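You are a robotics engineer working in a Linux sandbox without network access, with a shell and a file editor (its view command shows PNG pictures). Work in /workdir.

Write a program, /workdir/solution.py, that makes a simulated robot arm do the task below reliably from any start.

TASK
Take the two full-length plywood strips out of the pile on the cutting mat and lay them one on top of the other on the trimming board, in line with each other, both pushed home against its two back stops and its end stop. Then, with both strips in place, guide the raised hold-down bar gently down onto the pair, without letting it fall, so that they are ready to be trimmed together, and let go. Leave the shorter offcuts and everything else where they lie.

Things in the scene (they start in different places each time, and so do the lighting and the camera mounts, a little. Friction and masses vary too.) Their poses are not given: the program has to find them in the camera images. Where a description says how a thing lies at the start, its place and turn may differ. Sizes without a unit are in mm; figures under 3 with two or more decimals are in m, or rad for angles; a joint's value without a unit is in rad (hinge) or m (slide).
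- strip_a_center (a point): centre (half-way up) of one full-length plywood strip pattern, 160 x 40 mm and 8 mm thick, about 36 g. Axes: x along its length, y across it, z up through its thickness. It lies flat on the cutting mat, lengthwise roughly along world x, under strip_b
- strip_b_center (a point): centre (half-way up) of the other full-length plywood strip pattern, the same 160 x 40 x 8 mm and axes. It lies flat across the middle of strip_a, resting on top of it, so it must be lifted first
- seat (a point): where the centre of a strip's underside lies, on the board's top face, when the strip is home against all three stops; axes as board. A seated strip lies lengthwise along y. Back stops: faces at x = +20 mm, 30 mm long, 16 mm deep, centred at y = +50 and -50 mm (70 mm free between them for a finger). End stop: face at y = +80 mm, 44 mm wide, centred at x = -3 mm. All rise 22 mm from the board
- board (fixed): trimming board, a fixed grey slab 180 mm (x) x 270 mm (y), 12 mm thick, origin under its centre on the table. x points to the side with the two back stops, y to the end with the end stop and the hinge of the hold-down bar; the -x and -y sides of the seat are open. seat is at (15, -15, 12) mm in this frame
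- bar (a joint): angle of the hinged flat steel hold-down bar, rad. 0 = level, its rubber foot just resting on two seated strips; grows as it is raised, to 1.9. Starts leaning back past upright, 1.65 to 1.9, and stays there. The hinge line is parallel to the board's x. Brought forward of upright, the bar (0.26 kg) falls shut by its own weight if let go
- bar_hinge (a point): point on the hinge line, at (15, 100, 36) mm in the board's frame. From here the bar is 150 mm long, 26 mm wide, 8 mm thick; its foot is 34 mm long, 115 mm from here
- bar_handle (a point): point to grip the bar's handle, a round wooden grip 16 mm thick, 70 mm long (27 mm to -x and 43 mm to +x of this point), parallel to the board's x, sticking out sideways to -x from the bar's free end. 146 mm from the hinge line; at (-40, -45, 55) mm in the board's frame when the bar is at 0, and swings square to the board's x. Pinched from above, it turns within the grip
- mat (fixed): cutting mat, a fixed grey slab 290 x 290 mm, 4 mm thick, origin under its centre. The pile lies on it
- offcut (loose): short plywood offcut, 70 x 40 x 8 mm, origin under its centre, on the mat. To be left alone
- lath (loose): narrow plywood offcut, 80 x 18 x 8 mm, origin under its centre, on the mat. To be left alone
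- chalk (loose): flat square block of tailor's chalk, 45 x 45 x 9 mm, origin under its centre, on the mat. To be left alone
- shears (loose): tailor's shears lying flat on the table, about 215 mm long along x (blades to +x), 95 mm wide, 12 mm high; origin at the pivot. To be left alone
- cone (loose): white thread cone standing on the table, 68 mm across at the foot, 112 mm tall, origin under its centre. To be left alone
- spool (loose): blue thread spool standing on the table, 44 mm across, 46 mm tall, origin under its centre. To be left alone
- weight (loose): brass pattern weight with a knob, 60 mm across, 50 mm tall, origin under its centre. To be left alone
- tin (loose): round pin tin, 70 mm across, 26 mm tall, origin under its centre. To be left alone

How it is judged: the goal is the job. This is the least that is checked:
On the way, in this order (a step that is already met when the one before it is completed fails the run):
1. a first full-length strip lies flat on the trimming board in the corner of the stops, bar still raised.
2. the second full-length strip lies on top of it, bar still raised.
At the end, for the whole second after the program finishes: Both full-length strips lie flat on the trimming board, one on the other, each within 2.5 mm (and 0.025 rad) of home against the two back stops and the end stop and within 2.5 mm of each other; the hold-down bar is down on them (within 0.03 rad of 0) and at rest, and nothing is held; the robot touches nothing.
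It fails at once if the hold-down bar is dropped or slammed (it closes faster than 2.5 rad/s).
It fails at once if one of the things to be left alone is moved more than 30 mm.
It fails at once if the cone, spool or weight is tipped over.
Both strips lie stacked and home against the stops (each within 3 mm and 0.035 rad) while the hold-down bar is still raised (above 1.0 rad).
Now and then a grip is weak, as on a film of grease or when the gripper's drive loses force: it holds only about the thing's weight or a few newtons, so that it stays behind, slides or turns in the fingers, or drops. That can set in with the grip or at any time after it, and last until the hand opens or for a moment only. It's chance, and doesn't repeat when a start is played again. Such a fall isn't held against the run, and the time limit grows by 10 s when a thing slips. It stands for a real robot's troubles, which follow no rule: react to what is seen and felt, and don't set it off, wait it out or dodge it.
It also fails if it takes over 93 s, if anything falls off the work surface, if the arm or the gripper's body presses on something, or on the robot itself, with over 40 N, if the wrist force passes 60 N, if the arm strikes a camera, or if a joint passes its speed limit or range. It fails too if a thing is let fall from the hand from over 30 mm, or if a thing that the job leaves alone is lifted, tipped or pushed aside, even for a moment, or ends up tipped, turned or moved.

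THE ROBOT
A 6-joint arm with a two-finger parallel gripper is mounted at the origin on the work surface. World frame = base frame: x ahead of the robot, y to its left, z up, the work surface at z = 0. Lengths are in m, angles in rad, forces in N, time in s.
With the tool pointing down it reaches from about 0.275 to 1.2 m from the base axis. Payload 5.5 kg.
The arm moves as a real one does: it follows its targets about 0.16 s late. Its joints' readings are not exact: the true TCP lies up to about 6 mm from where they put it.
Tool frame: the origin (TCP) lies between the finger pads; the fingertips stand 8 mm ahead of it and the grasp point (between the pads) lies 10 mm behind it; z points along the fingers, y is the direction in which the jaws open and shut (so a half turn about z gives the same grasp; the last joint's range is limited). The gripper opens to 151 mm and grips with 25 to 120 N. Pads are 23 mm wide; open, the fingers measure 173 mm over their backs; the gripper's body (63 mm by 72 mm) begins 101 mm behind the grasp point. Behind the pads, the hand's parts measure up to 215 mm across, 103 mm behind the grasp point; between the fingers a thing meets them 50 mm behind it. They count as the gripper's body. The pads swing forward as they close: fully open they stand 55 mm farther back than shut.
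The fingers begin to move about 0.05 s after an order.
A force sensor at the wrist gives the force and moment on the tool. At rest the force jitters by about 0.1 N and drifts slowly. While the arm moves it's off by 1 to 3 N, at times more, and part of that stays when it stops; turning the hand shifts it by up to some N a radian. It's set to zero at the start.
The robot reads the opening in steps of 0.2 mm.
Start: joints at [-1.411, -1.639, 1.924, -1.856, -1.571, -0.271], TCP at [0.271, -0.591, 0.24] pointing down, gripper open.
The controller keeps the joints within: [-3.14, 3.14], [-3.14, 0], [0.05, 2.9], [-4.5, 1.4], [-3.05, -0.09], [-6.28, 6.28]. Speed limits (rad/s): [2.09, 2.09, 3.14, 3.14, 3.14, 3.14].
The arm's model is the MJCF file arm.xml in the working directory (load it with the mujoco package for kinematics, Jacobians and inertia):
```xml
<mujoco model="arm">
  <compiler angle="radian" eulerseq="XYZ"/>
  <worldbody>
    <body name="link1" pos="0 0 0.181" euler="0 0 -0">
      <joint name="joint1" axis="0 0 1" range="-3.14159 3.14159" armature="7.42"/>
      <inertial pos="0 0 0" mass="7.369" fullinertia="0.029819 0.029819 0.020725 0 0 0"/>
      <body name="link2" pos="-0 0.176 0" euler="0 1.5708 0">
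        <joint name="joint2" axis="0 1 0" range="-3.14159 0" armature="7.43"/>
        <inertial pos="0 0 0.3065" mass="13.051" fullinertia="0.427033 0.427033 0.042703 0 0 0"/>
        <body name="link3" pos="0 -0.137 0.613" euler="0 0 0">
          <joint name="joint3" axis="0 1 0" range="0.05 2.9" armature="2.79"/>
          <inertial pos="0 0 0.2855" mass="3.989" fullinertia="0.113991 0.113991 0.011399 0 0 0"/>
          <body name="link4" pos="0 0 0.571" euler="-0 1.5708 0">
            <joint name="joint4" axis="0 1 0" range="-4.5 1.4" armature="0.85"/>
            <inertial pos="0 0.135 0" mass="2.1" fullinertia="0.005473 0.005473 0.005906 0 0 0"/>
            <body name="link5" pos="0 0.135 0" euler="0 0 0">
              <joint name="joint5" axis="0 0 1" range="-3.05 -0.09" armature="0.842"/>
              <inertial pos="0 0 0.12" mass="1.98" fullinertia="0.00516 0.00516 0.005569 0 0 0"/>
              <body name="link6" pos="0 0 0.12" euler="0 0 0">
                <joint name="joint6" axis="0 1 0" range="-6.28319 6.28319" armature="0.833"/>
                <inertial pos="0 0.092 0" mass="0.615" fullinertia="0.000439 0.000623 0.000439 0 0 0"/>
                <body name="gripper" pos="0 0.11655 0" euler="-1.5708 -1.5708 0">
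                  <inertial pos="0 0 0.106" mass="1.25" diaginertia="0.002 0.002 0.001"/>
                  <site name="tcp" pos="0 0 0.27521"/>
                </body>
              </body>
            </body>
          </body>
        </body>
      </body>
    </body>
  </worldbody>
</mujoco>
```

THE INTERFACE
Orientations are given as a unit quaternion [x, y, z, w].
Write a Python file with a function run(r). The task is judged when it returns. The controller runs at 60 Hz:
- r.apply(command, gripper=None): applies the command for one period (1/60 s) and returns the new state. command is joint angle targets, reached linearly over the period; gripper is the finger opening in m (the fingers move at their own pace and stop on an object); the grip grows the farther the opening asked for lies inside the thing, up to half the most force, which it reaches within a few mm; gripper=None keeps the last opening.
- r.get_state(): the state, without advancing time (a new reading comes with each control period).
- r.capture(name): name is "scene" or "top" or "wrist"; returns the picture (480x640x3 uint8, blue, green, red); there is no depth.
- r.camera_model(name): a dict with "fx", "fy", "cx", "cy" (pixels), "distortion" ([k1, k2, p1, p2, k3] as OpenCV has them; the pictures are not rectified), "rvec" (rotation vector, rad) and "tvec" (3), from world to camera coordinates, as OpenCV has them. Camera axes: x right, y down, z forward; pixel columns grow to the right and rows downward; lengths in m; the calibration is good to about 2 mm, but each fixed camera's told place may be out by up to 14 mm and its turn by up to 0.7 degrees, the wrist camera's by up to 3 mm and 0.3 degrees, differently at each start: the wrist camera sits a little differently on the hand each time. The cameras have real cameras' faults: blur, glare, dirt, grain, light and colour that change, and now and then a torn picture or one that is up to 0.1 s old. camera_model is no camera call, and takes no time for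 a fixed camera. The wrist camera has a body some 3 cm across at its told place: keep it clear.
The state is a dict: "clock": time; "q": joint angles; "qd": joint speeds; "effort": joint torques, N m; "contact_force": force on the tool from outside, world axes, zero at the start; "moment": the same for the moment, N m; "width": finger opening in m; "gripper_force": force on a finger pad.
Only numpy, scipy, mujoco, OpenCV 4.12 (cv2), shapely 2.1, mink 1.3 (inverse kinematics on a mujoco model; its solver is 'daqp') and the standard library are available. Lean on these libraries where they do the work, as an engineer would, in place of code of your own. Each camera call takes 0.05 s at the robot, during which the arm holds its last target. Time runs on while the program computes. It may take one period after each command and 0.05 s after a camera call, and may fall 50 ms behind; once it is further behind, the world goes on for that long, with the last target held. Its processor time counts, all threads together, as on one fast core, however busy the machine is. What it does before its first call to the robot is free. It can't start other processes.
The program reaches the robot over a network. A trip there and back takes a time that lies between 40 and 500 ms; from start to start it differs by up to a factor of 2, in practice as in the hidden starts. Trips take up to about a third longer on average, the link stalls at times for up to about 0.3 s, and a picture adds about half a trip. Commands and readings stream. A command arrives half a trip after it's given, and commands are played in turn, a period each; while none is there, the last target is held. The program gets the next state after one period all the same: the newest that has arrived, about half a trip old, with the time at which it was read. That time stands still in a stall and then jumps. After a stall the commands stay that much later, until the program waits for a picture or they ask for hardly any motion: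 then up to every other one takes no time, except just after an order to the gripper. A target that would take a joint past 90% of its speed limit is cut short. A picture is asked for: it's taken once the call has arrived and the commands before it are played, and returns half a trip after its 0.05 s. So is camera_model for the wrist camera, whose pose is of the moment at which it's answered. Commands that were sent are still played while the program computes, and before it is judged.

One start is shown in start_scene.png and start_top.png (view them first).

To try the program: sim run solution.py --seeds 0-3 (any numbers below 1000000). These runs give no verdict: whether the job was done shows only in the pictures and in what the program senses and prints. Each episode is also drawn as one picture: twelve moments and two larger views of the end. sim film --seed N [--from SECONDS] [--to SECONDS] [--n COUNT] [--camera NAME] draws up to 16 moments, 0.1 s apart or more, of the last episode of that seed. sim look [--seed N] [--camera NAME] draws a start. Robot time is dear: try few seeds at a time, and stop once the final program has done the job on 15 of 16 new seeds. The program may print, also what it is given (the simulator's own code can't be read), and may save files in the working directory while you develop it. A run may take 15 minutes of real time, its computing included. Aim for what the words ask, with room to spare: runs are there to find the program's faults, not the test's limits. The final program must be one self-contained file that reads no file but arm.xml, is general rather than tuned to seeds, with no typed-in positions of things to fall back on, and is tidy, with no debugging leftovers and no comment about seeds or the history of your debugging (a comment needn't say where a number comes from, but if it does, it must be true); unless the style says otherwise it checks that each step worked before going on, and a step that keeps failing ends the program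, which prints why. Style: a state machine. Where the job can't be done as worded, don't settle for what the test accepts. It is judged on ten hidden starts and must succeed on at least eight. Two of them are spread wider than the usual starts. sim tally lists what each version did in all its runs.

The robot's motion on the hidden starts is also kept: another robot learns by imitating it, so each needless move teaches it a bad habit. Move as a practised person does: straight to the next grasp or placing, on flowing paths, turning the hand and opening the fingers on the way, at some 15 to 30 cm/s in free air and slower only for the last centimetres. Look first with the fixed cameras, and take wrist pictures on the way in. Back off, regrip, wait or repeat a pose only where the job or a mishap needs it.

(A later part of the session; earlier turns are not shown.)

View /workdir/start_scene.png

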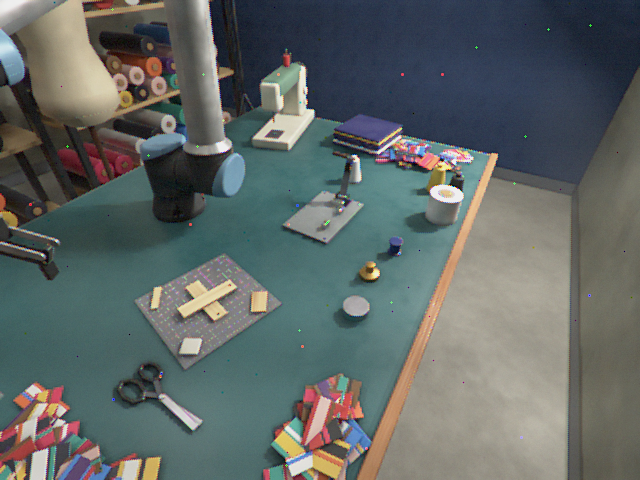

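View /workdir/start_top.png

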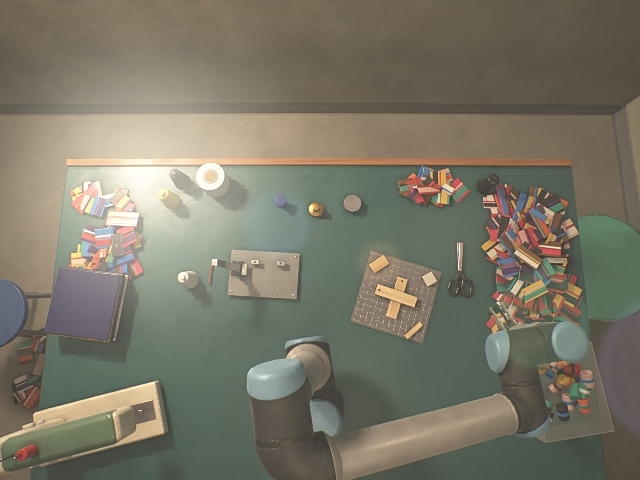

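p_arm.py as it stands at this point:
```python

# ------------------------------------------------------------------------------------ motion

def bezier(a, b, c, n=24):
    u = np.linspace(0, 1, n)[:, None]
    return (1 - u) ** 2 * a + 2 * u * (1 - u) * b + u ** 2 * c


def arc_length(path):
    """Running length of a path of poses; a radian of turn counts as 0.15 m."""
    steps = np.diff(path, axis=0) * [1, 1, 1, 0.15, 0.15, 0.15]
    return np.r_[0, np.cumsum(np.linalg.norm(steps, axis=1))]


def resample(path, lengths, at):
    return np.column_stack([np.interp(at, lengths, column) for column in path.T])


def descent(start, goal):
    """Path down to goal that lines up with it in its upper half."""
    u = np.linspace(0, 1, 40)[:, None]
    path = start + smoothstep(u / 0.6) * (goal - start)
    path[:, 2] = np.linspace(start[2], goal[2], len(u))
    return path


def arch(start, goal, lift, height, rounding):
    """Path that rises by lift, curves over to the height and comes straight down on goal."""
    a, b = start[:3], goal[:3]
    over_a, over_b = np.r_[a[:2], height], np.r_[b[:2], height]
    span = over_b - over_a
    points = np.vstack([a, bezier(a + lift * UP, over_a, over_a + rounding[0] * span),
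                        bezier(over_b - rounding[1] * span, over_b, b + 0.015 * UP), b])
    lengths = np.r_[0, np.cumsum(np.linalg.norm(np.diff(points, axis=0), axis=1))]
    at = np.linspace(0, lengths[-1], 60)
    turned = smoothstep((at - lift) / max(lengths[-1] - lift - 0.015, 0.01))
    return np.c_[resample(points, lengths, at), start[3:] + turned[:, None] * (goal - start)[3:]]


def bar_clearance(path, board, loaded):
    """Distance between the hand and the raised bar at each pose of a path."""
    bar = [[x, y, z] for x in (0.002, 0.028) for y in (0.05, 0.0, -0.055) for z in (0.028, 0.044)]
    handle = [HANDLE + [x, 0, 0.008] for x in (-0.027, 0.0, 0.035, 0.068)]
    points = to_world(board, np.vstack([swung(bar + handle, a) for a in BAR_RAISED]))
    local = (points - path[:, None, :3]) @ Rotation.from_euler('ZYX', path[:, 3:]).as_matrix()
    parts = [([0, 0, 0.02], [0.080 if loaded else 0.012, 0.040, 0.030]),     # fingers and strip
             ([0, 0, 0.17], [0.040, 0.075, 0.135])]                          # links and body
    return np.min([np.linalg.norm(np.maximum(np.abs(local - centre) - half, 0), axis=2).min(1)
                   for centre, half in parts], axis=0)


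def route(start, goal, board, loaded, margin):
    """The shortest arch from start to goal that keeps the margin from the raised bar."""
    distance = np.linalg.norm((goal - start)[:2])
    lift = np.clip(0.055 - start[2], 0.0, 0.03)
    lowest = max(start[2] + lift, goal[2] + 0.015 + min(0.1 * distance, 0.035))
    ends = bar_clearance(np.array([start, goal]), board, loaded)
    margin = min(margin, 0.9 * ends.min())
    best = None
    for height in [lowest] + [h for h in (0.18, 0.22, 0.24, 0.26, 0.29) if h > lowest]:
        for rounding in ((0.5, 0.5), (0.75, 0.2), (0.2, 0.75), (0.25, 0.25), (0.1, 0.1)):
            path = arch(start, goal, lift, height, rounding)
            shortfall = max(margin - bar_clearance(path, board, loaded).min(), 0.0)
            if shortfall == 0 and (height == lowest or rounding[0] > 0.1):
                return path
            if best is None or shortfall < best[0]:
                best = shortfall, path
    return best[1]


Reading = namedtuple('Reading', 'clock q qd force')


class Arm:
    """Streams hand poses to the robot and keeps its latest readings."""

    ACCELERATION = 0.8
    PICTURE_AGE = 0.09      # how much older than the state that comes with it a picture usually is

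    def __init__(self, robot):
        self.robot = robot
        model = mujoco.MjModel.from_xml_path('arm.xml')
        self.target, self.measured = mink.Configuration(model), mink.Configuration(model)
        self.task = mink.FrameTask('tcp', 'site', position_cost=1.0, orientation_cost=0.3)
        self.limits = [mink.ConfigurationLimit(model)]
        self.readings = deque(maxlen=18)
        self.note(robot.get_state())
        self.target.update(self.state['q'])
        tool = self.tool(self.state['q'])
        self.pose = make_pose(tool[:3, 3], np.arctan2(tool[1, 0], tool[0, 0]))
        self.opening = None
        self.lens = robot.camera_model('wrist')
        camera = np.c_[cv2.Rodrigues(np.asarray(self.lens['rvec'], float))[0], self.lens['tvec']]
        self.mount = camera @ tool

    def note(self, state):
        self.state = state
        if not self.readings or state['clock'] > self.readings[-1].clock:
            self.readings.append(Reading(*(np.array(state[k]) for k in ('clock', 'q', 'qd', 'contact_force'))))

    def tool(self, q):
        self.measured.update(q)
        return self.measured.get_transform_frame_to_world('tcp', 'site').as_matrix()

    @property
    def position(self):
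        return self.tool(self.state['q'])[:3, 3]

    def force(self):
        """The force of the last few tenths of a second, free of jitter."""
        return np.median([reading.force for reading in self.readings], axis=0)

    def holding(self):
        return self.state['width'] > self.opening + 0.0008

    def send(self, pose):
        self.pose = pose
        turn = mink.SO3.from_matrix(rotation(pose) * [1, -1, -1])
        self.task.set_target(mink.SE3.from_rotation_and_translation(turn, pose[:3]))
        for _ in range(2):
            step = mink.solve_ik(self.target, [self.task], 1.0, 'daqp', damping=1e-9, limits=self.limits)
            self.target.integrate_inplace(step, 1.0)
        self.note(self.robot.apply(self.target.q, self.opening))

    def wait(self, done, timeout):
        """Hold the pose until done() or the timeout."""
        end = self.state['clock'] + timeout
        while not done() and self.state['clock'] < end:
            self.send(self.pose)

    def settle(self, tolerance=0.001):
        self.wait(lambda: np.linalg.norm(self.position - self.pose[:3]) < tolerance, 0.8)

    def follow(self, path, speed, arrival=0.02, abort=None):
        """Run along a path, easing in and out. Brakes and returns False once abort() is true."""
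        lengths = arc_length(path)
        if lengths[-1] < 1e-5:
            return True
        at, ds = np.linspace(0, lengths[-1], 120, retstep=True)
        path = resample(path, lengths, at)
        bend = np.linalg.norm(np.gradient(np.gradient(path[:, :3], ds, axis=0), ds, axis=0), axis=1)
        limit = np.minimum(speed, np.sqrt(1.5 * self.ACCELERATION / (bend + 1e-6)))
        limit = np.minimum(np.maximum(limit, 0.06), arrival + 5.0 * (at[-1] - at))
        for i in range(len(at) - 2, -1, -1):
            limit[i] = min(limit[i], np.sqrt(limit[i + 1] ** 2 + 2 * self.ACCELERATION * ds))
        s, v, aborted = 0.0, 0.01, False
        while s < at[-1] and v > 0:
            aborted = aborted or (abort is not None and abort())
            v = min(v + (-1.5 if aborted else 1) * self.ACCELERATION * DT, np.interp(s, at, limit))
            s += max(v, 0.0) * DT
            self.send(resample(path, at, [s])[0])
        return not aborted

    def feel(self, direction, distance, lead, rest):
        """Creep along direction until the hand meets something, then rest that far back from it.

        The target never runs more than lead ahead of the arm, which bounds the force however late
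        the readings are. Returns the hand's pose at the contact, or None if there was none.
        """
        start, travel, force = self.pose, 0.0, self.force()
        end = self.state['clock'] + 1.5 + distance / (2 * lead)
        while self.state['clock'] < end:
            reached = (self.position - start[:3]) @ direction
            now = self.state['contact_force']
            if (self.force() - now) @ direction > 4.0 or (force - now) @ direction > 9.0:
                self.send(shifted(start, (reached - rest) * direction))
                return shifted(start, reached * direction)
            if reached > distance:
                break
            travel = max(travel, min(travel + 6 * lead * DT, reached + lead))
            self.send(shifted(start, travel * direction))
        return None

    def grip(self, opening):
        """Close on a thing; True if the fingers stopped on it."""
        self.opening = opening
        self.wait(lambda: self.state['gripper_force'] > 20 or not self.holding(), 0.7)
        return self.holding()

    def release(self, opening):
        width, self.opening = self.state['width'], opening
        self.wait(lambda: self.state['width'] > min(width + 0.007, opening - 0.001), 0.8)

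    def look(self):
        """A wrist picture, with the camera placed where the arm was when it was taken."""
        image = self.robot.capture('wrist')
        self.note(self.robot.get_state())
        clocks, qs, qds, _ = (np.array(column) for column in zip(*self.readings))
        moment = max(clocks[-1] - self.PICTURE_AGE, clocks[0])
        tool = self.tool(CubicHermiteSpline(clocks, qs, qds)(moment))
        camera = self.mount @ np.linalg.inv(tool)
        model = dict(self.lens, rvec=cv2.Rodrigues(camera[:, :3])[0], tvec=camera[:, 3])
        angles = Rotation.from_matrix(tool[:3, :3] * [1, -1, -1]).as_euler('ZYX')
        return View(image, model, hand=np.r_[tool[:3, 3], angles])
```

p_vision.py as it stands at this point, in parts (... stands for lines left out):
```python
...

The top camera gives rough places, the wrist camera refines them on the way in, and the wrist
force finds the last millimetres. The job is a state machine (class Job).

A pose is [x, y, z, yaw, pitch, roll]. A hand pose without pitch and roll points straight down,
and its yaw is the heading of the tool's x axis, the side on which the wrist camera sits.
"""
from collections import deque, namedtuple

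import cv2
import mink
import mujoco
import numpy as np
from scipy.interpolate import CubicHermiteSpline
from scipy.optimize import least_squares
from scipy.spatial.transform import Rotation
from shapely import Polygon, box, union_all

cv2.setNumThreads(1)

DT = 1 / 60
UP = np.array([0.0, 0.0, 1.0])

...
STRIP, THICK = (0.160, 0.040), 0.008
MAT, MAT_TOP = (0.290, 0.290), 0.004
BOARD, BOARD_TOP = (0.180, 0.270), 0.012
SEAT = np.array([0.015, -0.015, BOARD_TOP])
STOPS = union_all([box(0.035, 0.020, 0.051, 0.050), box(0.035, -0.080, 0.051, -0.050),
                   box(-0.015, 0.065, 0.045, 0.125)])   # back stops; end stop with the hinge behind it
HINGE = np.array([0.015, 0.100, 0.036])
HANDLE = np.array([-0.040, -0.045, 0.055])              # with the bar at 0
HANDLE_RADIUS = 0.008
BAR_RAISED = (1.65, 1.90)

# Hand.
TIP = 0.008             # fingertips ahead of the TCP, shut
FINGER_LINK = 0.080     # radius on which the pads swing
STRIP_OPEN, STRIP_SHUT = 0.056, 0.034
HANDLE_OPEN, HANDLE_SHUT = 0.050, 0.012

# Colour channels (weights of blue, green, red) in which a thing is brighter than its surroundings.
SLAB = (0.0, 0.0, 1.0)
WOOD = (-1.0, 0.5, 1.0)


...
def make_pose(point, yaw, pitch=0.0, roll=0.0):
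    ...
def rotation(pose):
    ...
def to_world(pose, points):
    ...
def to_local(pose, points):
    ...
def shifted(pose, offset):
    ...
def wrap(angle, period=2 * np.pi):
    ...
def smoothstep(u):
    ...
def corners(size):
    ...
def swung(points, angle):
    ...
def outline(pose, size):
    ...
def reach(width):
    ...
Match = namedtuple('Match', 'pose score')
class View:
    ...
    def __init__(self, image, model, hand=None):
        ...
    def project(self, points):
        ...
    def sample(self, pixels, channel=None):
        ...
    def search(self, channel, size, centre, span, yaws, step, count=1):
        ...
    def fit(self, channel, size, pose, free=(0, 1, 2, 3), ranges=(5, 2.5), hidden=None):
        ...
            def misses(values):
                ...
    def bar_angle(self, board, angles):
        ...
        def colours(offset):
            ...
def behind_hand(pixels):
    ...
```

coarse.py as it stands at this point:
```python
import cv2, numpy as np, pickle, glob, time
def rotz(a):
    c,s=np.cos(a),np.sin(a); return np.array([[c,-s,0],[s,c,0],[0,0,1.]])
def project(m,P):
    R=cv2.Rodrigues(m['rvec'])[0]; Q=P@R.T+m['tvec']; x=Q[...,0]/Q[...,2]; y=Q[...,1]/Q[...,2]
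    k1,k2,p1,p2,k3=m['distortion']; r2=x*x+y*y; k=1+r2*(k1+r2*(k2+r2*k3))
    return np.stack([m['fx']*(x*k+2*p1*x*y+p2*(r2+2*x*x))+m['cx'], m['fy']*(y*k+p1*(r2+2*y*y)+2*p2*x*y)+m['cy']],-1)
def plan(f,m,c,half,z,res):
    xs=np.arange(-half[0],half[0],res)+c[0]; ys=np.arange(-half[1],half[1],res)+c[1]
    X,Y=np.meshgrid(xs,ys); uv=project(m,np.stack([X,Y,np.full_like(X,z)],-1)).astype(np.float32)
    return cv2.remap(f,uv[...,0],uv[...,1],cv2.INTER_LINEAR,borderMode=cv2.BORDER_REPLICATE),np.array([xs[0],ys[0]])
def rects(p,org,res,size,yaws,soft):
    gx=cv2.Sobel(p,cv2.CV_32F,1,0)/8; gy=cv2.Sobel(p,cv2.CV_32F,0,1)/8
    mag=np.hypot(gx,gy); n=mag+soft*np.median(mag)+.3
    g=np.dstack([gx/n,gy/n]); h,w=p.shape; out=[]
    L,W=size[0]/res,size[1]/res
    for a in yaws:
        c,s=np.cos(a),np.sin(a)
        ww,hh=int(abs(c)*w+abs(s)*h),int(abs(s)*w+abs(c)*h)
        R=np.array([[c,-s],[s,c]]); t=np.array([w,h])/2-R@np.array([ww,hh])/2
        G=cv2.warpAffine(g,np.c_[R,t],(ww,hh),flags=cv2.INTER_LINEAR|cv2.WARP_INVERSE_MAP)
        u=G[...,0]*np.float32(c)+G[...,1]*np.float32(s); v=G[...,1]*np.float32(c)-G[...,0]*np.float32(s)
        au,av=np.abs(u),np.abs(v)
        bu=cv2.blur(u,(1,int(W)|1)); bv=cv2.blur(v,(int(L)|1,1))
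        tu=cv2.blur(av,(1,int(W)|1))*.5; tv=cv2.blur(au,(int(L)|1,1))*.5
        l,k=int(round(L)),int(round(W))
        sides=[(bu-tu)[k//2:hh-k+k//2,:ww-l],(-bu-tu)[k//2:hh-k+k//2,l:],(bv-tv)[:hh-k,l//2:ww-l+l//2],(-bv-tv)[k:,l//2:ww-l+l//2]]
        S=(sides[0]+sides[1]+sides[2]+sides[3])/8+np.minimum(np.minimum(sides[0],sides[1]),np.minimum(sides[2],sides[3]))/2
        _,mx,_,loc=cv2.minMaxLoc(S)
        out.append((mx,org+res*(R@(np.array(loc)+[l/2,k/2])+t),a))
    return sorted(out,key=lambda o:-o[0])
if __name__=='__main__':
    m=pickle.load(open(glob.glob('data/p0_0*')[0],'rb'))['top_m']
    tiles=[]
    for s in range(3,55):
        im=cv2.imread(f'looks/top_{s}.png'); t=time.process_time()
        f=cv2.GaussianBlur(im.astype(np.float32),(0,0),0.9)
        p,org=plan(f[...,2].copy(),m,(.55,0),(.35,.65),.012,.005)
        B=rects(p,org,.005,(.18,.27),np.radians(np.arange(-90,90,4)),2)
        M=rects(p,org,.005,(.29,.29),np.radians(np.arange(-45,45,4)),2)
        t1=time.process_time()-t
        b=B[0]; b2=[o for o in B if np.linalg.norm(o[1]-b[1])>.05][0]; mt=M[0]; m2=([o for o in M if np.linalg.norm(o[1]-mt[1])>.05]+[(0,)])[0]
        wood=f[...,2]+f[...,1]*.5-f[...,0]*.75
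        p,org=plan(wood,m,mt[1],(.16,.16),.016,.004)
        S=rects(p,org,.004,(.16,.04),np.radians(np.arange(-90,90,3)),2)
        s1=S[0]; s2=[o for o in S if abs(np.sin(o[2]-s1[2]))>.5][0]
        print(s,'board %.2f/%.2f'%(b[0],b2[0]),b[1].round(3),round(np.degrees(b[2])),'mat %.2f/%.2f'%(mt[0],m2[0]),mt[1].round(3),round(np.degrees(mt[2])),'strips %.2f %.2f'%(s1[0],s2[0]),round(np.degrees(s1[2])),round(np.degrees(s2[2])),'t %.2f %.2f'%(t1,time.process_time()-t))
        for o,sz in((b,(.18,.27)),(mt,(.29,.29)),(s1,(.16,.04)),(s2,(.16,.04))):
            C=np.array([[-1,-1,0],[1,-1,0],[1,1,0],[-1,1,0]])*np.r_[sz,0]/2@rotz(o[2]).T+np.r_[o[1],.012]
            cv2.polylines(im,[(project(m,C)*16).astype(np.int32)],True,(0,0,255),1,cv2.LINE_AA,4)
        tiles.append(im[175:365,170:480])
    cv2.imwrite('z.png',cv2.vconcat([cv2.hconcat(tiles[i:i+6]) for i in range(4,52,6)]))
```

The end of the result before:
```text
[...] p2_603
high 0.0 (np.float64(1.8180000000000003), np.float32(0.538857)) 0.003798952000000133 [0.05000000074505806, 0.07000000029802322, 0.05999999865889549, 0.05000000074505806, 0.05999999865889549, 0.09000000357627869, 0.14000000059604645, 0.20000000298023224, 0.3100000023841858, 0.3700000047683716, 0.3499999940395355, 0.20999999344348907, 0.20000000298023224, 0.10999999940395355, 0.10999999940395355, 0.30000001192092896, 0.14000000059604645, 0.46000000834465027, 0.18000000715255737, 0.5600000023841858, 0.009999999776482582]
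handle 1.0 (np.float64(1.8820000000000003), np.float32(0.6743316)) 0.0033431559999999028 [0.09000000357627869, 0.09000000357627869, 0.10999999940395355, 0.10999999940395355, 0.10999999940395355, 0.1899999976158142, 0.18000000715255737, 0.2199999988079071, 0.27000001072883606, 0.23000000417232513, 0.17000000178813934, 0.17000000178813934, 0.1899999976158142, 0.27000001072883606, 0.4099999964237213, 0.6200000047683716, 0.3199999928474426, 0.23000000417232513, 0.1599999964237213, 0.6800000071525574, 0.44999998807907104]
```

```bash
cd /workdir; python - <<'E'
s=open('p_arm.py').read()
s=s.replace("""        self.opening = None
""","""        self.opening = None
        self.free_force = self.force()
""")
s=s.replace("""            self.send(resample(path, at, [s])[0])
        return""","""            self.send(resample(path, at, [s])[0])
        self.free_force = self.force()
        return""")
a=s.index("        start, travel, force = "); b=s.index("    def grip(")
s=s[:a]+'''        start, travel, began = self.pose, 0.0, self.state['clock']
        while (elapsed := self.state['clock'] - began) < 1.5 + distance / (2 * lead):
            reached = (self.position - start[:3]) @ direction
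            push = (self.free_force - self.state['contact_force']) @ direction
            rise = (self.force() - self.state['contact_force']) @ direction
            under_way = reached > 0.0005 or elapsed > 0.4       # an earlier contact has died away
            if under_way and (push > 9.0 or (push > 2.5 and rise > 4.0)):
                self.send(shifted(start, (reached - rest) * direction))
                return shifted(start, reached * direction)
            if reached > distance:
                break
            travel = max(travel, min(travel + 6 * lead * DT, reached + lead))
            self.send(shifted(start, travel * direction))
        return None

'''+s[b:]
open('p_arm.py','w').write(s)
E
cat > p_job.py <<'E'

# ------------------------------------------------------------------------------------ the job

class GiveUp(Exception):
    pass


Strip = namedtuple('Strip', 'pose rest')    # pose of the top face; height it rests at, if known


class Job:
    """The state machine. Each state is a method that returns the next state."""

    TRIES = 4
    FREE_SPEED, LOADED_SPEED, NEAR_SPEED = 0.28, 0.25, 0.15
    PRESS_LEAD, SLIDE_LEAD = 0.0013, 0.0028     # the arm is much stiffer downwards than sideways
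    GRIPPED = 0.036                             # opening read with a strip gripped
    TIP_GAP = 0.0012                            # gripping fingertips above a strip's underside

    def __init__(self, robot):
        self.robot = robot
        self.arm = Arm(robot)
        self.failures = Counter()
        self.board = None
        self.pile = None            # where the upper strip lay at the start
        self.loose = []             # strips to be picked, the next one first
        self.seated = 0
        self.seat_in_doubt = False
        self.z_error = None         # arm's height reading minus true height, found by touch
        self.sight_error = 0.0      # height seen by the wrist camera minus the arm's reading
        self.taken = Polygon()      # places where a finger came down on something
        self.grip_offset = 0.0      # how far along the held strip from its centre it is gripped
        self.held = None            # pose of the held strip relative to the hand
        self.lost_at = None
        self.bar = None

    def run(self):
        state = self.survey
        try:
            while state is not None:
                state = state()
        except GiveUp as reason:
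            print(f'Giving up: {reason}.')

    def failed(self, reason, next_state):
        self.failures[reason] += 1
        if self.failures[reason] >= self.TRIES:
            raise GiveUp(f'{reason} ({self.TRIES} times)')
        print(f'{self.arm.state["clock"]:.1f} s: {reason}')
        return next_state

    # Helpers

    @property
    def placing_yaw(self):
        """Hand yaw at the seat, with the wrist camera on the side away from the bar."""
        return self.board[3] - np.pi / 2

    def on_board(self, point):
        """World place of a point given in the board's frame."""
        return to_world(self.board, point)

    def lost_grip(self):
        return not self.arm.holding()

    def travel(self, goal, loaded=False):
        """Arch over to goal, clear of the raised bar. False if the load was lost."""
        turn = wrap(goal[3] - self.arm.pose[3])
        if abs(self.arm.target.q[5] - turn) > 5.5:
            turn -= np.sign(turn) * 2 * np.pi
        goal = np.r_[goal[:3], self.arm.pose[3] + turn, goal[4:]]
        margin = 0.035 if self.z_error is None else 0.022
        path = route(self.arm.pose, goal, self.board, loaded, margin)
        return self.arm.follow(path, self.LOADED_SPEED if loaded else self.FREE_SPEED,
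                               abort=self.lost_grip if loaded else None)

    def descend(self, goal, loaded=False):
        goal = np.r_[goal[:3], self.arm.pose[3] + wrap(goal[3] - self.arm.pose[3]), goal[4:]]
        return self.arm.follow(descent(self.arm.pose, goal), self.NEAR_SPEED, arrival=0.015,
                               abort=self.lost_grip if loaded else None)

    def shift(self, offset, speed=NEAR_SPEED):
        self.arm.follow(np.array([self.arm.pose, shifted(self.arm.pose, offset)]), speed)

    def see_board(self, view, ranges=(5, 2.5)):
        """The board's pose in a wrist picture, or None."""
        top = view.fit(SLAB, BOARD, shifted(self.board, BOARD_TOP * UP), ranges=ranges, hidden=behind_hand)
        if top.score < 0.6 or abs(top.pose[2] - BOARD_TOP - self.board[2]) > 0.015:
            return None
        return shifted(top.pose, -BOARD_TOP * UP)

    def see_strip(self, view, guess, span):
        """A strip near a guessed pose in a wrist picture, or None."""
        yaws = guess[3] + np.radians(np.arange(-6, 7, 3))
        rough = view.search(WOOD, STRIP, guess[:3], (span, span), yaws, 0.002)[0].pose
        match = view.fit(WOOD, STRIP, rough)
        return match.pose if match.score > 0.5 and abs(match.pose[2] - guess[2]) < 0.015 else None

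    def is_home(self, view, board, level):
        """Whether the picture shows a strip against the stops; level 1 is the lower one."""
        home = make_pose(to_world(board, SEAT + level * THICK * UP), board[3] - np.pi / 2)
        match = view.fit(WOOD, STRIP, home, free=(0, 1, 3))
        error = match.pose - home
        return match.score > 0.4 and np.linalg.norm(error[:2]) < 0.002 and abs(error[3]) < 0.018

    def fingers(self, strip, offset):
        """Ground covered by the open fingers at an offset along a strip."""
        pads = [make_pose(to_world(strip, [offset, side * 0.031, 0]), strip[3]) for side in (-1, 1)]
        return union_all([outline(pad, (0.029, 0.020)) for pad in pads])

    def free_offset(self, strip):
        """The place along a strip, nearest its centre, where there is room for the fingers."""
        stops = transform(STOPS, lambda xy: self.on_board(np.c_[xy, np.zeros(len(xy))])[:, :2])
        others = [outline(other.pose, STRIP) for other in self.loose[1:]]
        if self.seated:
            others.append(outline(make_pose(self.on_board(SEAT), self.placing_yaw), STRIP))
        beside = [other for other in others if not other.intersects(outline(strip, STRIP))]
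        obstacles = union_all([stops, self.taken, *beside])
        for offset in sorted(np.arange(-10, 11) * 0.006, key=abs):
            hand = np.r_[to_world(strip, [offset, 0, 0]), strip[3:]]
            if not self.fingers(strip, offset).intersects(obstacles) \
                    and bar_clearance(hand[None], self.board, False)[0] > 0.003:
                return offset
        raise GiveUp('there is no room for the fingers beside a strip')

    def strip_lost(self):
        self.lost_at = self.arm.position
        self.seat_in_doubt = self.seated > 0
        return self.failed('a strip slipped from the fingers', self.search)

    # States: finding things

    def survey(self):
        """Find the board and the pile with a fixed camera."""
        name = ('top', 'top', 'scene', 'top')[self.failures.total()]
        view = View(self.robot.capture(name), self.robot.camera_model(name))
        ahead, span = np.array([0.55, 0.0, 0.0]), (0.27, 0.5)       # the table in front of the robot
        board = view.search(SLAB, BOARD, ahead + BOARD_TOP * UP, span, np.radians(range(-90, 90, 4)), 0.005)[0]
        mat = view.search(SLAB, MAT, ahead + MAT_TOP * UP, span, np.radians(range(-45, 45, 4)), 0.005)[0]
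        strips = view.search(WOOD, STRIP, mat.pose[:3] + 1.5 * THICK * UP, (0.06, 0.06),
                             np.radians(range(-90, 90, 3)), 0.004)
        pair = strips[0], next(s for s in strips if abs(np.sin(s.pose[3] - strips[0].pose[3])) > 0.6)
        apart = np.linalg.norm(pair[0].pose[:2] - pair[1].pose[:2])
        if min(board.score, mat.score) < 0.42 or pair[1].score < 0.2 or apart > 0.04:
            return self.failed('the fixed cameras do not show the board and the pile', self.survey)

        top = view.fit(SLAB, BOARD, board.pose, (0, 1, 3), (3, 2)).pose
        ends = [shifted(top, -BOARD_TOP * UP) + [0, 0, 0, turn, 0, 0] for turn in (0, np.pi)]
        patch = HINGE + np.stack(np.meshgrid(*[np.linspace(-0.025, 0.025, 12)] * 2, [-0.01]), -1)[:, :, 0]
        self.board = max(ends, key=lambda end: view.sample(view.project(to_world(end, patch)), SLAB).std())

        # The lower strip lies roughly along x, and its outline is broken by the upper one.
        upper, lower = sorted(pair, key=lambda s: 0.2 * abs(np.cos(s.pose[3])) - s.score)
        for match, rest, yaw in ((upper, MAT_TOP + THICK, self.placing_yaw),
                                 (lower, MAT_TOP, self.placing_yaw - np.pi / 4)):
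            start = make_pose([*match.pose[:2], rest + THICK], yaw + wrap(match.pose[3] - yaw, np.pi))
            self.loose.append(Strip(view.fit(WOOD, STRIP, start, (0, 1, 3), (1.5,)).pose, rest))
        return self.approach

    def search(self):
        """Look for a strip that is not where it was expected, first close by, then from higher up."""
        self.arm.release(STRIP_OPEN)
        low = self.lost_at[2] < 0.075
        between = (self.pile[:3] + self.on_board(SEAT)) / 2
        for centre, height, span in ((self.lost_at, 0.11, (0.07, 0.07)), (self.lost_at, 0.24, (0.15, 0.15)),
                                     (between, 0.36, (0.22, 0.42)))[0 if low else 1:]:
            yaw = self.arm.pose[3] if height < 0.3 else self.placing_yaw + np.pi / 2
            back = 0.0 if height < 0.2 else 0.06        # keeps the fingers out of the way
            self.travel(make_pose([centre[0] - back * np.cos(yaw), centre[1] - back * np.sin(yaw), height], yaw))
            self.arm.settle(0.002)
            pose = self.see_stray_strip(self.arm.look(), np.r_[centre[:2], 0.016], span, 0.002 + height / 150)
            if pose is not None:
                pose[3] = self.placing_yaw + wrap(pose[3] - self.placing_yaw, np.pi)
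                self.loose.insert(0, Strip(pose, None))
                return self.approach
        return self.failed('a strip cannot be found', self.search)

    def see_stray_strip(self, view, centre, span, step):
        """The clearest strip in the picture that is not one of the known ones, or None."""
        known = [strip.pose for strip in self.loose]
        if self.seated:
            known.append(make_pose(self.on_board(SEAT + THICK * UP), self.placing_yaw))

        def alike(a, b, distance):
            return np.linalg.norm(a[:2] - b[:2]) < distance and abs(wrap(a[3] - b[3], np.pi)) < 0.2

        tried, strays = [], []
        for rough in view.search(WOOD, STRIP, centre, span, np.radians(range(-90, 90, 4)), step, count=2):
            if len(tried) == 6 or any(alike(rough.pose, pose, 0.015) for pose in tried):
                continue
            tried.append(rough.pose)
            match = view.fit(WOOD, STRIP, rough.pose, (0, 1, 2, 3, 4), (8, 4, 2.5))
            top = match.pose[2] - self.sight_error
            face = to_world(match.pose, corners(STRIP) * np.linspace(0.1, 0.7, 5)[:, None, None])
            blue, green, red = np.median(view.sample(view.project(face)), axis=(0, 1))
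            wooden = min(red, green) > 1.04 * blue and red > 0.95 * green
            is_known = any(alike(match.pose, pose, 0.015) and top < pose[2] + THICK / 2 for pose in known)
            if match.score > 0.55 and -0.01 < top < 0.07 and wooden and not is_known:
                strays.append(match)
        return max(strays, key=lambda m: m.score).pose if strays else None

    # States: picking a strip

    def approach(self):
        """Come in above the next strip."""
        self.arm.opening = STRIP_OPEN
        strip = self.loose[0].pose
        self.travel(make_pose(strip[:3] + 0.075 * UP, strip[3]))
        return self.sight_pile if self.pile is None else self.sight_strip

    def sight_pile(self):
        """Measure both strips, which also shows how far out the fixed camera was."""
        view = self.arm.look()
        poses = [self.see_strip(view, strip.pose, 0.04) for strip in self.loose]
        if poses[0] is None:
            return self.failed('the wrist camera does not show the pile', self.sight_pile)
        error = (poses[0] - self.loose[0].pose) * [1, 1, 0, 0, 0, 0]
        self.board = self.board + error
        if poses[1] is None:
            poses[1] = self.loose[1].pose + error + (poses[0][2] - self.loose[0].pose[2]) * np.eye(6)[2]
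        swapped = poses[1][2] > poses[0][2] + THICK / 2
        self.loose = [Strip(pose, strip.rest) for pose, strip in zip(poses[::-1] if swapped else poses, self.loose)]
        if swapped:
            return self.failed('the other strip lies on top', self.approach)
        self.pile = poses[0]
        return self.grasp

    def sight_strip(self):
        strip = self.loose[0]
        if strip.rest is None:
            self.arm.settle()
        view = self.arm.look()
        if strip.rest is None:
            level, tilted = (view.fit(WOOD, STRIP, strip.pose * [1, 1, 1, 1, n - 4, 0], range(n), (8, 4, 2.5))
                             for n in (4, 5))
            match = tilted if abs(tilted.pose[4]) > 0.06 and tilted.score >= level.score else level
            pose = match.pose if match.score > 0.5 else None
        else:
            pose = self.see_strip(view, strip.pose, 0.015)
        if pose is None:
            self.lost_at = self.loose.pop(0).pose[:3]
            return self.failed('a strip is not where it was', self.search)
        self.loose[0] = Strip(pose, strip.rest)
        return self.grasp

    def grasp(self):
        """Take the strip across its width, with the fingertips just clear of what it lies on."""
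        strip, rest = self.loose[0]
        offset = self.free_offset(strip)
        normal = rotation(strip)[:, 2]
        underside = np.r_[to_world(strip, [offset, 0, -THICK]) - self.sight_error * UP, strip[3:]]
        on_floor = shifted(underside, reach(STRIP_OPEN) * normal)       # open fingertips level with the underside
        swing = reach(self.GRIPPED) - reach(STRIP_OPEN) + self.TIP_GAP

        if rest is not None and self.z_error is not None:
            self.descend(shifted(on_floor, (rest + self.z_error - underside[2] + swing) * UP))
        elif rest is not None:
            self.descend(shifted(on_floor, np.clip(0.005, rest - underside[2] - 0.003, rest - underside[2] + 0.008) * UP))
            contact = self.arm.feel(-UP, 0.016, self.PRESS_LEAD, 0.0005)
            if contact is None:
                return self.failed('the fingers did not feel the pile', self.approach)
            self.z_error = contact[2] - reach(STRIP_OPEN) - rest
            self.sight_error = on_floor[2] - contact[2]
            self.board[2] = self.z_error
            self.shift(contact[:3] + swing * UP - self.arm.pose[:3])
        else:
            self.descend(shifted(on_floor, 0.011 * normal))
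            others = [other.pose[:2] for other in self.loose[1:]] + [self.on_board(SEAT)[:2]] * self.seated
            stacked = any(np.linalg.norm(other - strip[:2]) < 0.06 for other in others)
            contact = self.arm.feel(-normal, 0.010 if stacked else 0.015, self.PRESS_LEAD, 0.0005)
            floor = self.arm.position if contact is None else contact[:3]
            if (floor - on_floor[:3]) @ normal > 0.005:
                self.taken = self.taken.union(self.fingers(strip, offset).buffer(-0.004))
                return self.failed('a finger came down on something', self.approach)
            self.shift(floor + swing * normal - self.arm.pose[:3])

        self.arm.settle(0.002)
        self.loose.pop(0)
        self.grip_offset = offset
        return self.carry if self.arm.grip(STRIP_SHUT) else self.strip_lost()

    # States: placing a strip

    def carry(self):
        """Bring the strip in above the seat, a little back from the stops."""
        room = outline(make_pose(self.on_board(SEAT), self.placing_yaw), (0.170, 0.085))
        if any(room.intersects(outline(strip.pose, STRIP)) for strip in self.loose):
            return self.failed('the other strip is in the way at the seat', self.set_aside)
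        if abs(self.grip_offset) > 0.018:
            return self.failed('the strip is held too far from its centre', self.regrip)
        aside = 0.060 if self.seat_in_doubt else 0.004      # to see past the held strip
        goal = make_pose(self.on_board(SEAT + [-aside, -0.020, 0.075]), self.placing_yaw)
        return self.aim if self.travel(goal, loaded=True) else self.strip_lost()

    def aim(self):
        """Measure the board and the held strip in one picture, so that camera errors cancel."""
        view = self.arm.look()
        if self.lost_grip():
            return self.strip_lost()
        board = self.see_board(view, (12, 5, 2.5))
        if board is None:
            return self.failed('the wrist camera does not show the board', self.aim)
        self.board = np.r_[board[:2], self.z_error, board[3:]]

        if self.seat_in_doubt:
            self.seat_in_doubt = False
            if not self.is_home(view, board, 1):
                self.seated = 0
                seat = make_pose(self.on_board(SEAT + THICK * UP), self.placing_yaw)
                self.loose.append(Strip(seat, None))
                return self.failed('the first strip has been knocked out of place', self.set_aside)

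        nominal = THICK - self.TIP_GAP - reach(self.GRIPPED)
        guess = np.r_[to_world(view.hand, [-self.grip_offset, 0, nominal + self.sight_error]), view.hand[3:]]
        held = view.fit(WOOD, STRIP, guess, (0, 1, 2, 3, 4), (8, 2.5))
        self.held = np.r_[to_local(view.hand, held.pose[:3] - self.sight_error * UP), held.pose[3:] - view.hand[3:]]
        self.held[2] = min(self.held[2], nominal)
        if held.score < 0.45 or abs(self.held[0]) > 0.021 or abs(self.held[4]) > 0.1:
            return self.failed('the strip sits badly in the fingers', self.regrip)
        return self.seat

    def seat(self):
        """Set the strip down beside the stops and slide it against the back stops, then the end stop."""
        gap, level = 0.0035, self.seated + 1
        hand = make_pose(self.on_board(SEAT + [-gap, -gap, level * THICK + 0.003]), self.placing_yaw - self.held[3])
        if not self.descend(shifted(hand, -rotation(hand) @ self.held[:3]), loaded=True):
            return self.strip_lost()
        felt = [self.arm.feel(-UP, 0.012, self.PRESS_LEAD, 0.0008)]
        for direction in rotation(self.board).T[:2]:
            if self.arm.holding():
                felt.append(self.arm.feel(direction, gap + 0.004, self.SLIDE_LEAD, -0.0004))
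        if self.lost_grip():
            return self.strip_lost()
        self.arm.release(STRIP_OPEN)
        return self.check_seat

    def check_seat(self):
        """Confirm that the strip just let go lies home; a second picture is taken before doubting it."""
        for _ in range(2):
            view = self.arm.look()
            board = self.see_board(view)
            if board is not None and self.is_home(view, board, self.seated + 1):
                self.board = np.r_[board[:2], self.z_error, board[3:]]
                self.seated += 1
                return self.approach if self.seated < 2 else self.reach_handle
        self.lost_at = self.arm.position
        self.seat_in_doubt = self.seated > 0
        return self.failed('the strip is not home against the stops', self.search)

    def set_aside(self):
        """Put the held strip back on the mat, to be picked after the other one."""
        return self.put_on_mat(len(self.loose))

    def regrip(self):
        """Put the held strip back on the mat and take it again."""
        return self.put_on_mat(0)

    def put_on_mat(self, place_in_queue):
        covered = any(outline(strip.pose, STRIP).intersects(outline(self.pile, STRIP)) for strip in self.loose)
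        top = np.r_[self.pile[:2], MAT_TOP + self.z_error + THICK * (2 if covered else 1), self.pile[3:]]
        hand = make_pose(to_world(top, [self.grip_offset, 0, 0.006]), top[3])
        if not (self.travel(shifted(hand, 0.04 * UP), loaded=True) and self.descend(hand, loaded=True)):
            return self.strip_lost()
        self.arm.feel(-UP, 0.012, self.PRESS_LEAD, 0.0008)
        self.arm.release(STRIP_OPEN)
        self.loose.insert(place_in_queue, Strip(top, None))
        return self.approach

    # States: the hold-down bar

    def handle_pose(self, angle):
        """Hand pose that has the handle at its grasp point."""
        return make_pose(self.on_board(swung(HANDLE, angle)) - GRASP_POINT * UP, self.board[3])

    def reach_handle(self):
        self.arm.opening = STRIP_OPEN
        self.travel(shifted(self.handle_pose(np.mean(BAR_RAISED)), 0.065 * UP))
        return self.sight_handle

    def sight_handle(self):
        view = self.arm.look()
        board = self.see_board(view, (8, 4, 2.5))
        if board is not None:
            self.bar, score = view.bar_angle(board, np.arange(1.58, 1.95, 0.004))
            if self.failures[BAR_SLIPPED] and view.bar_angle(board, np.arange(-0.06, 0.06, 0.004))[1] > score:
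                return self.check_job
        if board is None or score < 0.4:
            return self.failed('the wrist camera does not show the handle', self.sight_handle)
        # The held strip was centred between the fingers, so it showed the camera's sideways error.
        self.board = np.r_[to_world(board, [0, -self.held[1], 0])[:2], self.z_error, board[3:]]
        return self.grasp_handle

    def grasp_handle(self):
        self.descend(self.handle_pose(self.bar))
        self.arm.settle(0.004)
        if self.arm.grip(HANDLE_SHUT):
            return self.lower_bar
        self.arm.release(STRIP_OPEN)
        return self.failed('the fingers missed the handle', self.reach_handle)

    def lower_bar(self):
        """Swing the bar down along its arc and feel for its foot landing on the strips."""
        path = np.array([self.handle_pose(angle) for angle in np.linspace(self.bar, 0.09, 60)])
        path[:, 3] = self.arm.pose[3]
        landed = None
        if self.arm.follow(path, self.NEAR_SPEED, arrival=0.015, abort=self.lost_grip):
            down = self.handle_pose(0)[:3] - path[-1, :3]
            landed = self.arm.feel(down / np.linalg.norm(down), 0.026, 0.002, 0.0)
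        slipped = self.lost_grip()
        self.arm.release(STRIP_OPEN)
        if slipped and landed is None and self.arm.pose[2] > self.handle_pose(0.9)[2]:
            return self.failed(BAR_SLIPPED, self.reach_handle)
        self.shift(0.08 * UP, self.FREE_SPEED)
        return self.check_job

    def check_job(self):
        view = self.arm.look()
        board = self.see_board(view, (8, 4, 2.5))
        if board is None:
            return self.failed('the wrist camera does not show the finished job', self.check_job)
        angle, score = view.bar_angle(board, np.arange(-0.1, 0.3, 0.004))
        print('final', angle, score, self.is_home(view, board, 2))
        return None


def run(r):
    Job(r).run()
E
python - <<'E'
s=open('/workdir/p_vision.py').read()
s=s.replace("from collections import deque","from collections import Counter, deque").replace("box, union_all","box, transform, union_all")
s=s.replace("FINGER_LINK = 0.080 ","GRASP_POINT = 0.010     # middle of the pads, behind the TCP\nFINGER_LINK = 0.080 ")
s=s.replace("HANDLE_OPEN, HANDLE_SHUT = 0.050, 0.012","HANDLE_SHUT = 0.012\n\nBAR_SLIPPED = 'the handle slipped from the fingers'")
open('/workdir/p_vision.py','w').write(s)
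E
cat > p_dev.py <<'E'


# ---- development wrapper: logging only
import pickle, time, os
np.set_printoptions(precision=1,suppress=True,linewidth=200)
_L={'log':[],'views':[],'ev':[]}
def _f(p): return 'None' if p is None else str(np.r_[p[:3]*1e3,np.degrees(p[3:])])
_send=Arm.send
def send(s,pose):
    _send(s,pose); st=s.state
    _L['log'].append(np.r_[st['clock'],pose[:4],s.position,st['contact_force'],st['moment'],st['width'],st['gripper_force'],s.opening or .151,st['q'],st['qd']])
Arm.send=send
_look=Arm.look
def look(s):
    v=_look(s); j=_L['job']
    _L['views'].append(dict(state=_L['state'],im=_L['raw'],model=v.model,hand=v.hand,board=j.board.copy(),loose=[tuple(x) for x in j.loose],seated=j.seated,t=s.state['clock'],readings=[tuple(r) for r in s.readings],mount=s.mount,z_error=j.z_error,sight=j.sight_error,lost_at=j.lost_at))
    return v
Arm.look=look
_vi=View.__init__
def vi(s,im,model,hand=None):
    _L['raw']=im; _vi(s,im,model,hand)
    if hand is None: _L['top']=(im,model)
View.__init__=vi
_feel=Arm.feel
def feel(s,d,*a):
    p=s.pose; t=s.state['clock']; c=_feel(s,d,*a)
    _L['line'].append('feel %s mm %.1fs'%(None if c is None else round((c[:3]-p[:3])@d*1e3,1),s.state['clock']-t)); return c
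Arm.feel=feel
_fit=View.fit
def fit(s,ch,size,pose,*a,**k):
    m=_fit(s,ch,size,pose,*a,**k)
    if s.hand is not None: _L['line'].append('%s%.2f%s'%('B' if size==BOARD else 'S',m.score,_f((m.pose-pose)[:5])))
    return m
View.fit=fit
_ba=View.bar_angle
def ba(s,*a):
    o=_ba(s,*a); _L['line'].append('bar %.3f %.2f'%o); return o
View.bar_angle=ba
def run(r):
    j=Job(r); _L['job']=j; state=j.survey; _L['line']=[]
    if 'inject' in globals(): inject(j)
    try:
        while state is not None:
            _L['state']=state.__name__; _L['line']=[]; t=j.arm.state['clock']; i=len(_L['log']); _L['ev'].append((t,state.__name__))
            try: state=state()
            finally:
                F=np.array(_L['log'][i:])
                pk='' if len(F)==0 else 'F%.0f'%np.linalg.norm(F[:,8:11]-F[0,8:11],axis=1).max()
                print('%5.1f %s %s %s'%(t,_L['state'],pk,' | '.join(_L['line'])))
    except GiveUp as e: print('GIVE UP',e)
    finally:
        tag='%d_%d'%(j.pile[0]*1e3,abs(j.pile[1])*1e3) if j.pile is not None else str(os.getpid())
        print('tag',tag,'zerr',j.z_error and round(j.z_error*1e3,1),'sight',round(j.sight_error*1e3,1),'held',_f(j.held))
        pickle.dump({k:_L.get(k) for k in('log','views','ev','top')},open('/workdir/data/r_%s.pkl'%tag,'wb'))
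E
cat > mk.sh <<'E'
cat p_vision.py p_arm.py p_job.py > solution.py; cat solution.py p_dev.py > dev.py
E
sh mk.sh
cat > t3.py <<'E'
from solution import *
import pickle,glob,time
P=[pickle.load(open(f,'rb')) for f in sorted(glob.glob('data/p0*'))]
class R:
    def __init__(s,im,D): s.im=im; s.D=D
    def get_state(s): return s.D['s']
    def capture(s,n): return s.im if n=='top' else s.D[n]
    def camera_model(s,n): return s.D[n+'_m']
for s in range(3,55):
    j=Job(R(cv2.imread(f'looks/top_{s}.png'),P[0])); t=time.process_time(); n=j.survey(); t=time.process_time()-t
    t2=time.process_time(); p=route(j.arm.pose,make_pose(j.loose[0].pose[:3]+.075*UP,j.loose[0].pose[3]),j.board,False,.035); 
    q=route(j.loose[0].pose,make_pose(j.on_board(SEAT+[-.004,-.02,.075]),j.placing_yaw),j.board,True,.022)
    print(s,n.__name__,np.degrees([j.board[3]]+[x.pose[3] for x in j.loose]).round(),'%.2f %.3f'%(t,time.process_time()-t2),p[:,2].max().round(3),q[:,2].max().round(3),arc_length(q)[-1].round(2),bar_clearance(q,j.board,True).min().round(3))
for D in P:
    for k in (0,2):
        j=Job(R(D['top'],D)); j.failures['x']=k; n=j.survey(); print(n.__name__,j.board,[x.pose.round(3) for x in j.loose])
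E
python t3.py
```

```text
3 approach [  -1. -105. -189.] 0.21 0.011 0.24 0.24 0.76 0.027
4 approach [  -9.  -84. -192.] 0.22 0.002 0.24 0.137 0.45 0.051
5 approach [  -4.  -95. -183.] 0.24 0.014 0.24 0.24 0.77 0.027
6 approach [  -4. -114. -205.] 0.24 0.002 0.24 0.136 0.44 0.051
7 approach [  -7.  -90. -205.] 0.20 0.010 0.24 0.24 0.66 0.033
8 approach [   2. -110. -202.] 0.21 0.002 0.24 0.137 0.46 0.051
9 approach [   5.  -74. -175.] 0.22 0.013 0.24 0.24 0.66 0.028
10 approach [  -9.  -73. -149.] 0.22 0.002 0.24 0.134 0.43 0.051
11 approach [  -9. -116. -207.] 0.18 0.002 0.24 0.137 0.53 0.051
12 approach [  -7.  -81. -183.] 0.20 0.014 0.24 0.24 0.84 0.023
13 approach [  -5. -112. -216.] 0.18 0.009 0.24 0.24 0.71 0.029
14 approach [   4.  -94. -170.] 0.20 0.011 0.24 0.24 0.65 0.029
15 approach [ -10.  -85. -170.] 0.22 0.002 0.24 0.137 0.59 0.051
16 approach [  -3.  -67. -174.] 0.20 0.010 0.24 0.24 0.78 0.025
17 approach [  -4.  -86. -193.] 0.22 0.002 0.24 0.137 0.45 0.051
18 approach [ -10.  -99. -183.] 0.21 0.013 0.24 0.24 0.72 0.03
19 approach [  -9.  -93. -183.] 0.22 0.013 0.24 0.24 0.76 0.026
20 approach [  -1.  -64. -171.] 0.22 0.014 0.24 0.24 0.66 0.029
21 approach [  -7. -110. -174.] 0.23 0.002 0.24 0.137 0.63 0.051
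22 approach [   2.  -75. -163.] 0.22 0.013 0.24 0.24 0.66 0.028
23 approach [  -9. -104. -210.] 0.22 0.002 0.24 0.132 0.39 0.051
24 approach [  -3. -102. -161.] 0.22 0.013 0.24 0.24 0.77 0.026
25 approach [  -2.  -79. -177.] 0.22 0.002 0.24 0.135 0.43 0.051
26 approach [   1.  -81. -157.] 0.22 0.002 0.24 0.135 0.43 0.051
27 approach [  -5. -105. -191.] 0.22 0.014 0.24 0.24 0.67 0.029
28 approach [ -10.  -65. -133.] 0.22 0.002 0.24 0.137 0.49 0.051
29 approach [  -4.  -44. -129.] 0.22 0.002 0.24 0.137 0.51 0.051
30 approach [   2. -109. -190.] 0.22 0.002 0.24 0.137 0.45 0.051
31 approach [  -3.  -91. -167.] 0.21 0.014 0.24 0.24 0.66 0.03
32 approach [  -3.  -81. -163.] 0.21 0.012 0.24 0.24 0.68 0.03
33 approach [  -7.  -99. -212.] 0.23 0.013 0.24 0.24 0.73 0.028
34 approach [   0.  -87. -183.] 0.23 0.002 0.24 0.132 0.4 0.051
35 approach [   7.  -93. -150.] 0.23 0.013 0.24 0.24 0.76 0.027
36 approach [  -4.  -94. -168.] 0.23 0.002 0.24 0.137 0.47 0.051
37 approach [   3. -113. -205.] 0.22 0.013 0.24 0.24 0.78 0.025
38 approach [   0.  -93. -171.] 0.22 0.002 0.24 0.137 0.48 0.051
39 approach [  -4.  -84. -186.] 0.23 0.011 0.24 0.24 0.73 0.03
40 approach [  -8. -130. -205.] 0.18 0.010 0.24 0.24 0.69 0.033
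41 approach [   4.  -93. -203.] 0.22 0.002 0.24 0.137 0.48 0.051
42 approach [   0.  -67. -154.] 0.21 0.002 0.24 0.136 0.44 0.051
43 approach [   4. -102. -194.] 0.21 0.002 0.24 0.137 0.59 0.051
44 approach [   8.  -84. -169.] 0.20 0.002 0.24 0.137 0.48 0.051
45 approach [   4.  -87. -180.] 0.19 0.002 0.24 0.137 0.51 0.051
46 approach [   1. -122. -187.] 0.20 0.002 0.24 0.137 0.51 0.051
47 approach [  -6.  -85. -167.] 0.22 0.002 0.24 0.137 0.53 0.051
48 approach [   1.  -53. -150.] 0.22 0.002 0.24 0.137 0.46 0.051
49 approach [   2. -108. -186.] 0.21 0.002 0.24 0.134 0.42 0.051
50 approach [   7.  -84. -183.] 0.21 0.002 0.24 0.135 0.43 0.051
51 approach [  -7. -107. -199.] 0.22 0.016 0.24 0.24 0.65 0.03
52 approach [  -9.  -96. -199.] 0.20 0.010 0.24 0.24 0.65 0.029
53 approach [   7.  -60. -160.] 0.22 0.011 0.24 0.24 0.67 0.03
54 approach [   1.  -85. -197.] 0.22 0.012 0.24 0.24 0.7 0.03
approach [ 0.5738048  -0.17442846  0.          0.13472349  0.          0.        ] [array([ 0.423,  0.297,  0.02 , -1.881,  0.   ,  0.   ]), array([ 0.415,  0.303,  0.012, -3.332,  0.   ,  0.   ])]
approach [ 0.59431061 -0.20425904  0.          0.13779993  0.          0.        ] [array([ 0.44 ,  0.271,  0.02 , -1.883,  0.   ,  0.   ]), array([ 0.437,  0.274,  0.012, -3.339,  0.   ,  0.   ])]
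approach [ 0.53115508  0.25313366  0.         -0.12625898  0.          0.        ] [array([ 0.608, -0.212,  0.02 , -1.047,  0.   ,  0.   ]), array([ 0.607, -0.21 ,  0.012, -2.936,  0.   ,  0.   ])]
0.4 s: the fixed cameras do not show the board and the pile
survey None []
approach [ 0.50037907 -0.23145962  0.          0.02944328  0.          0.        ] [array([ 0.436,  0.262,  0.02 , -1.785,  0.   ,  0.   ]), array([ 0.43 ,  0.258,  0.012, -3.271,  0.   ,  0.   ])]
approach [ 0.50337837 -0.22197357  0.          0.02775958  0.          0.        ] [array([ 0.44 ,  0.261,  0.02 , -1.772,  0.   ,  0.   ]), array([ 0.433,  0.257,  0.012, -3.268,  0.   ,  0.   ])]
approach [ 0.50947427  0.25734035  0.         -0.15496897  0.          0.        ] [array([ 0.416, -0.215,  0.02 , -1.728,  0.   ,  0.   ]), array([ 0.426, -0.217,  0.012, -3.301,  0.   ,  0.   ])]
0.4 s: the fixed cameras do not show the board and the pile
survey None []
```

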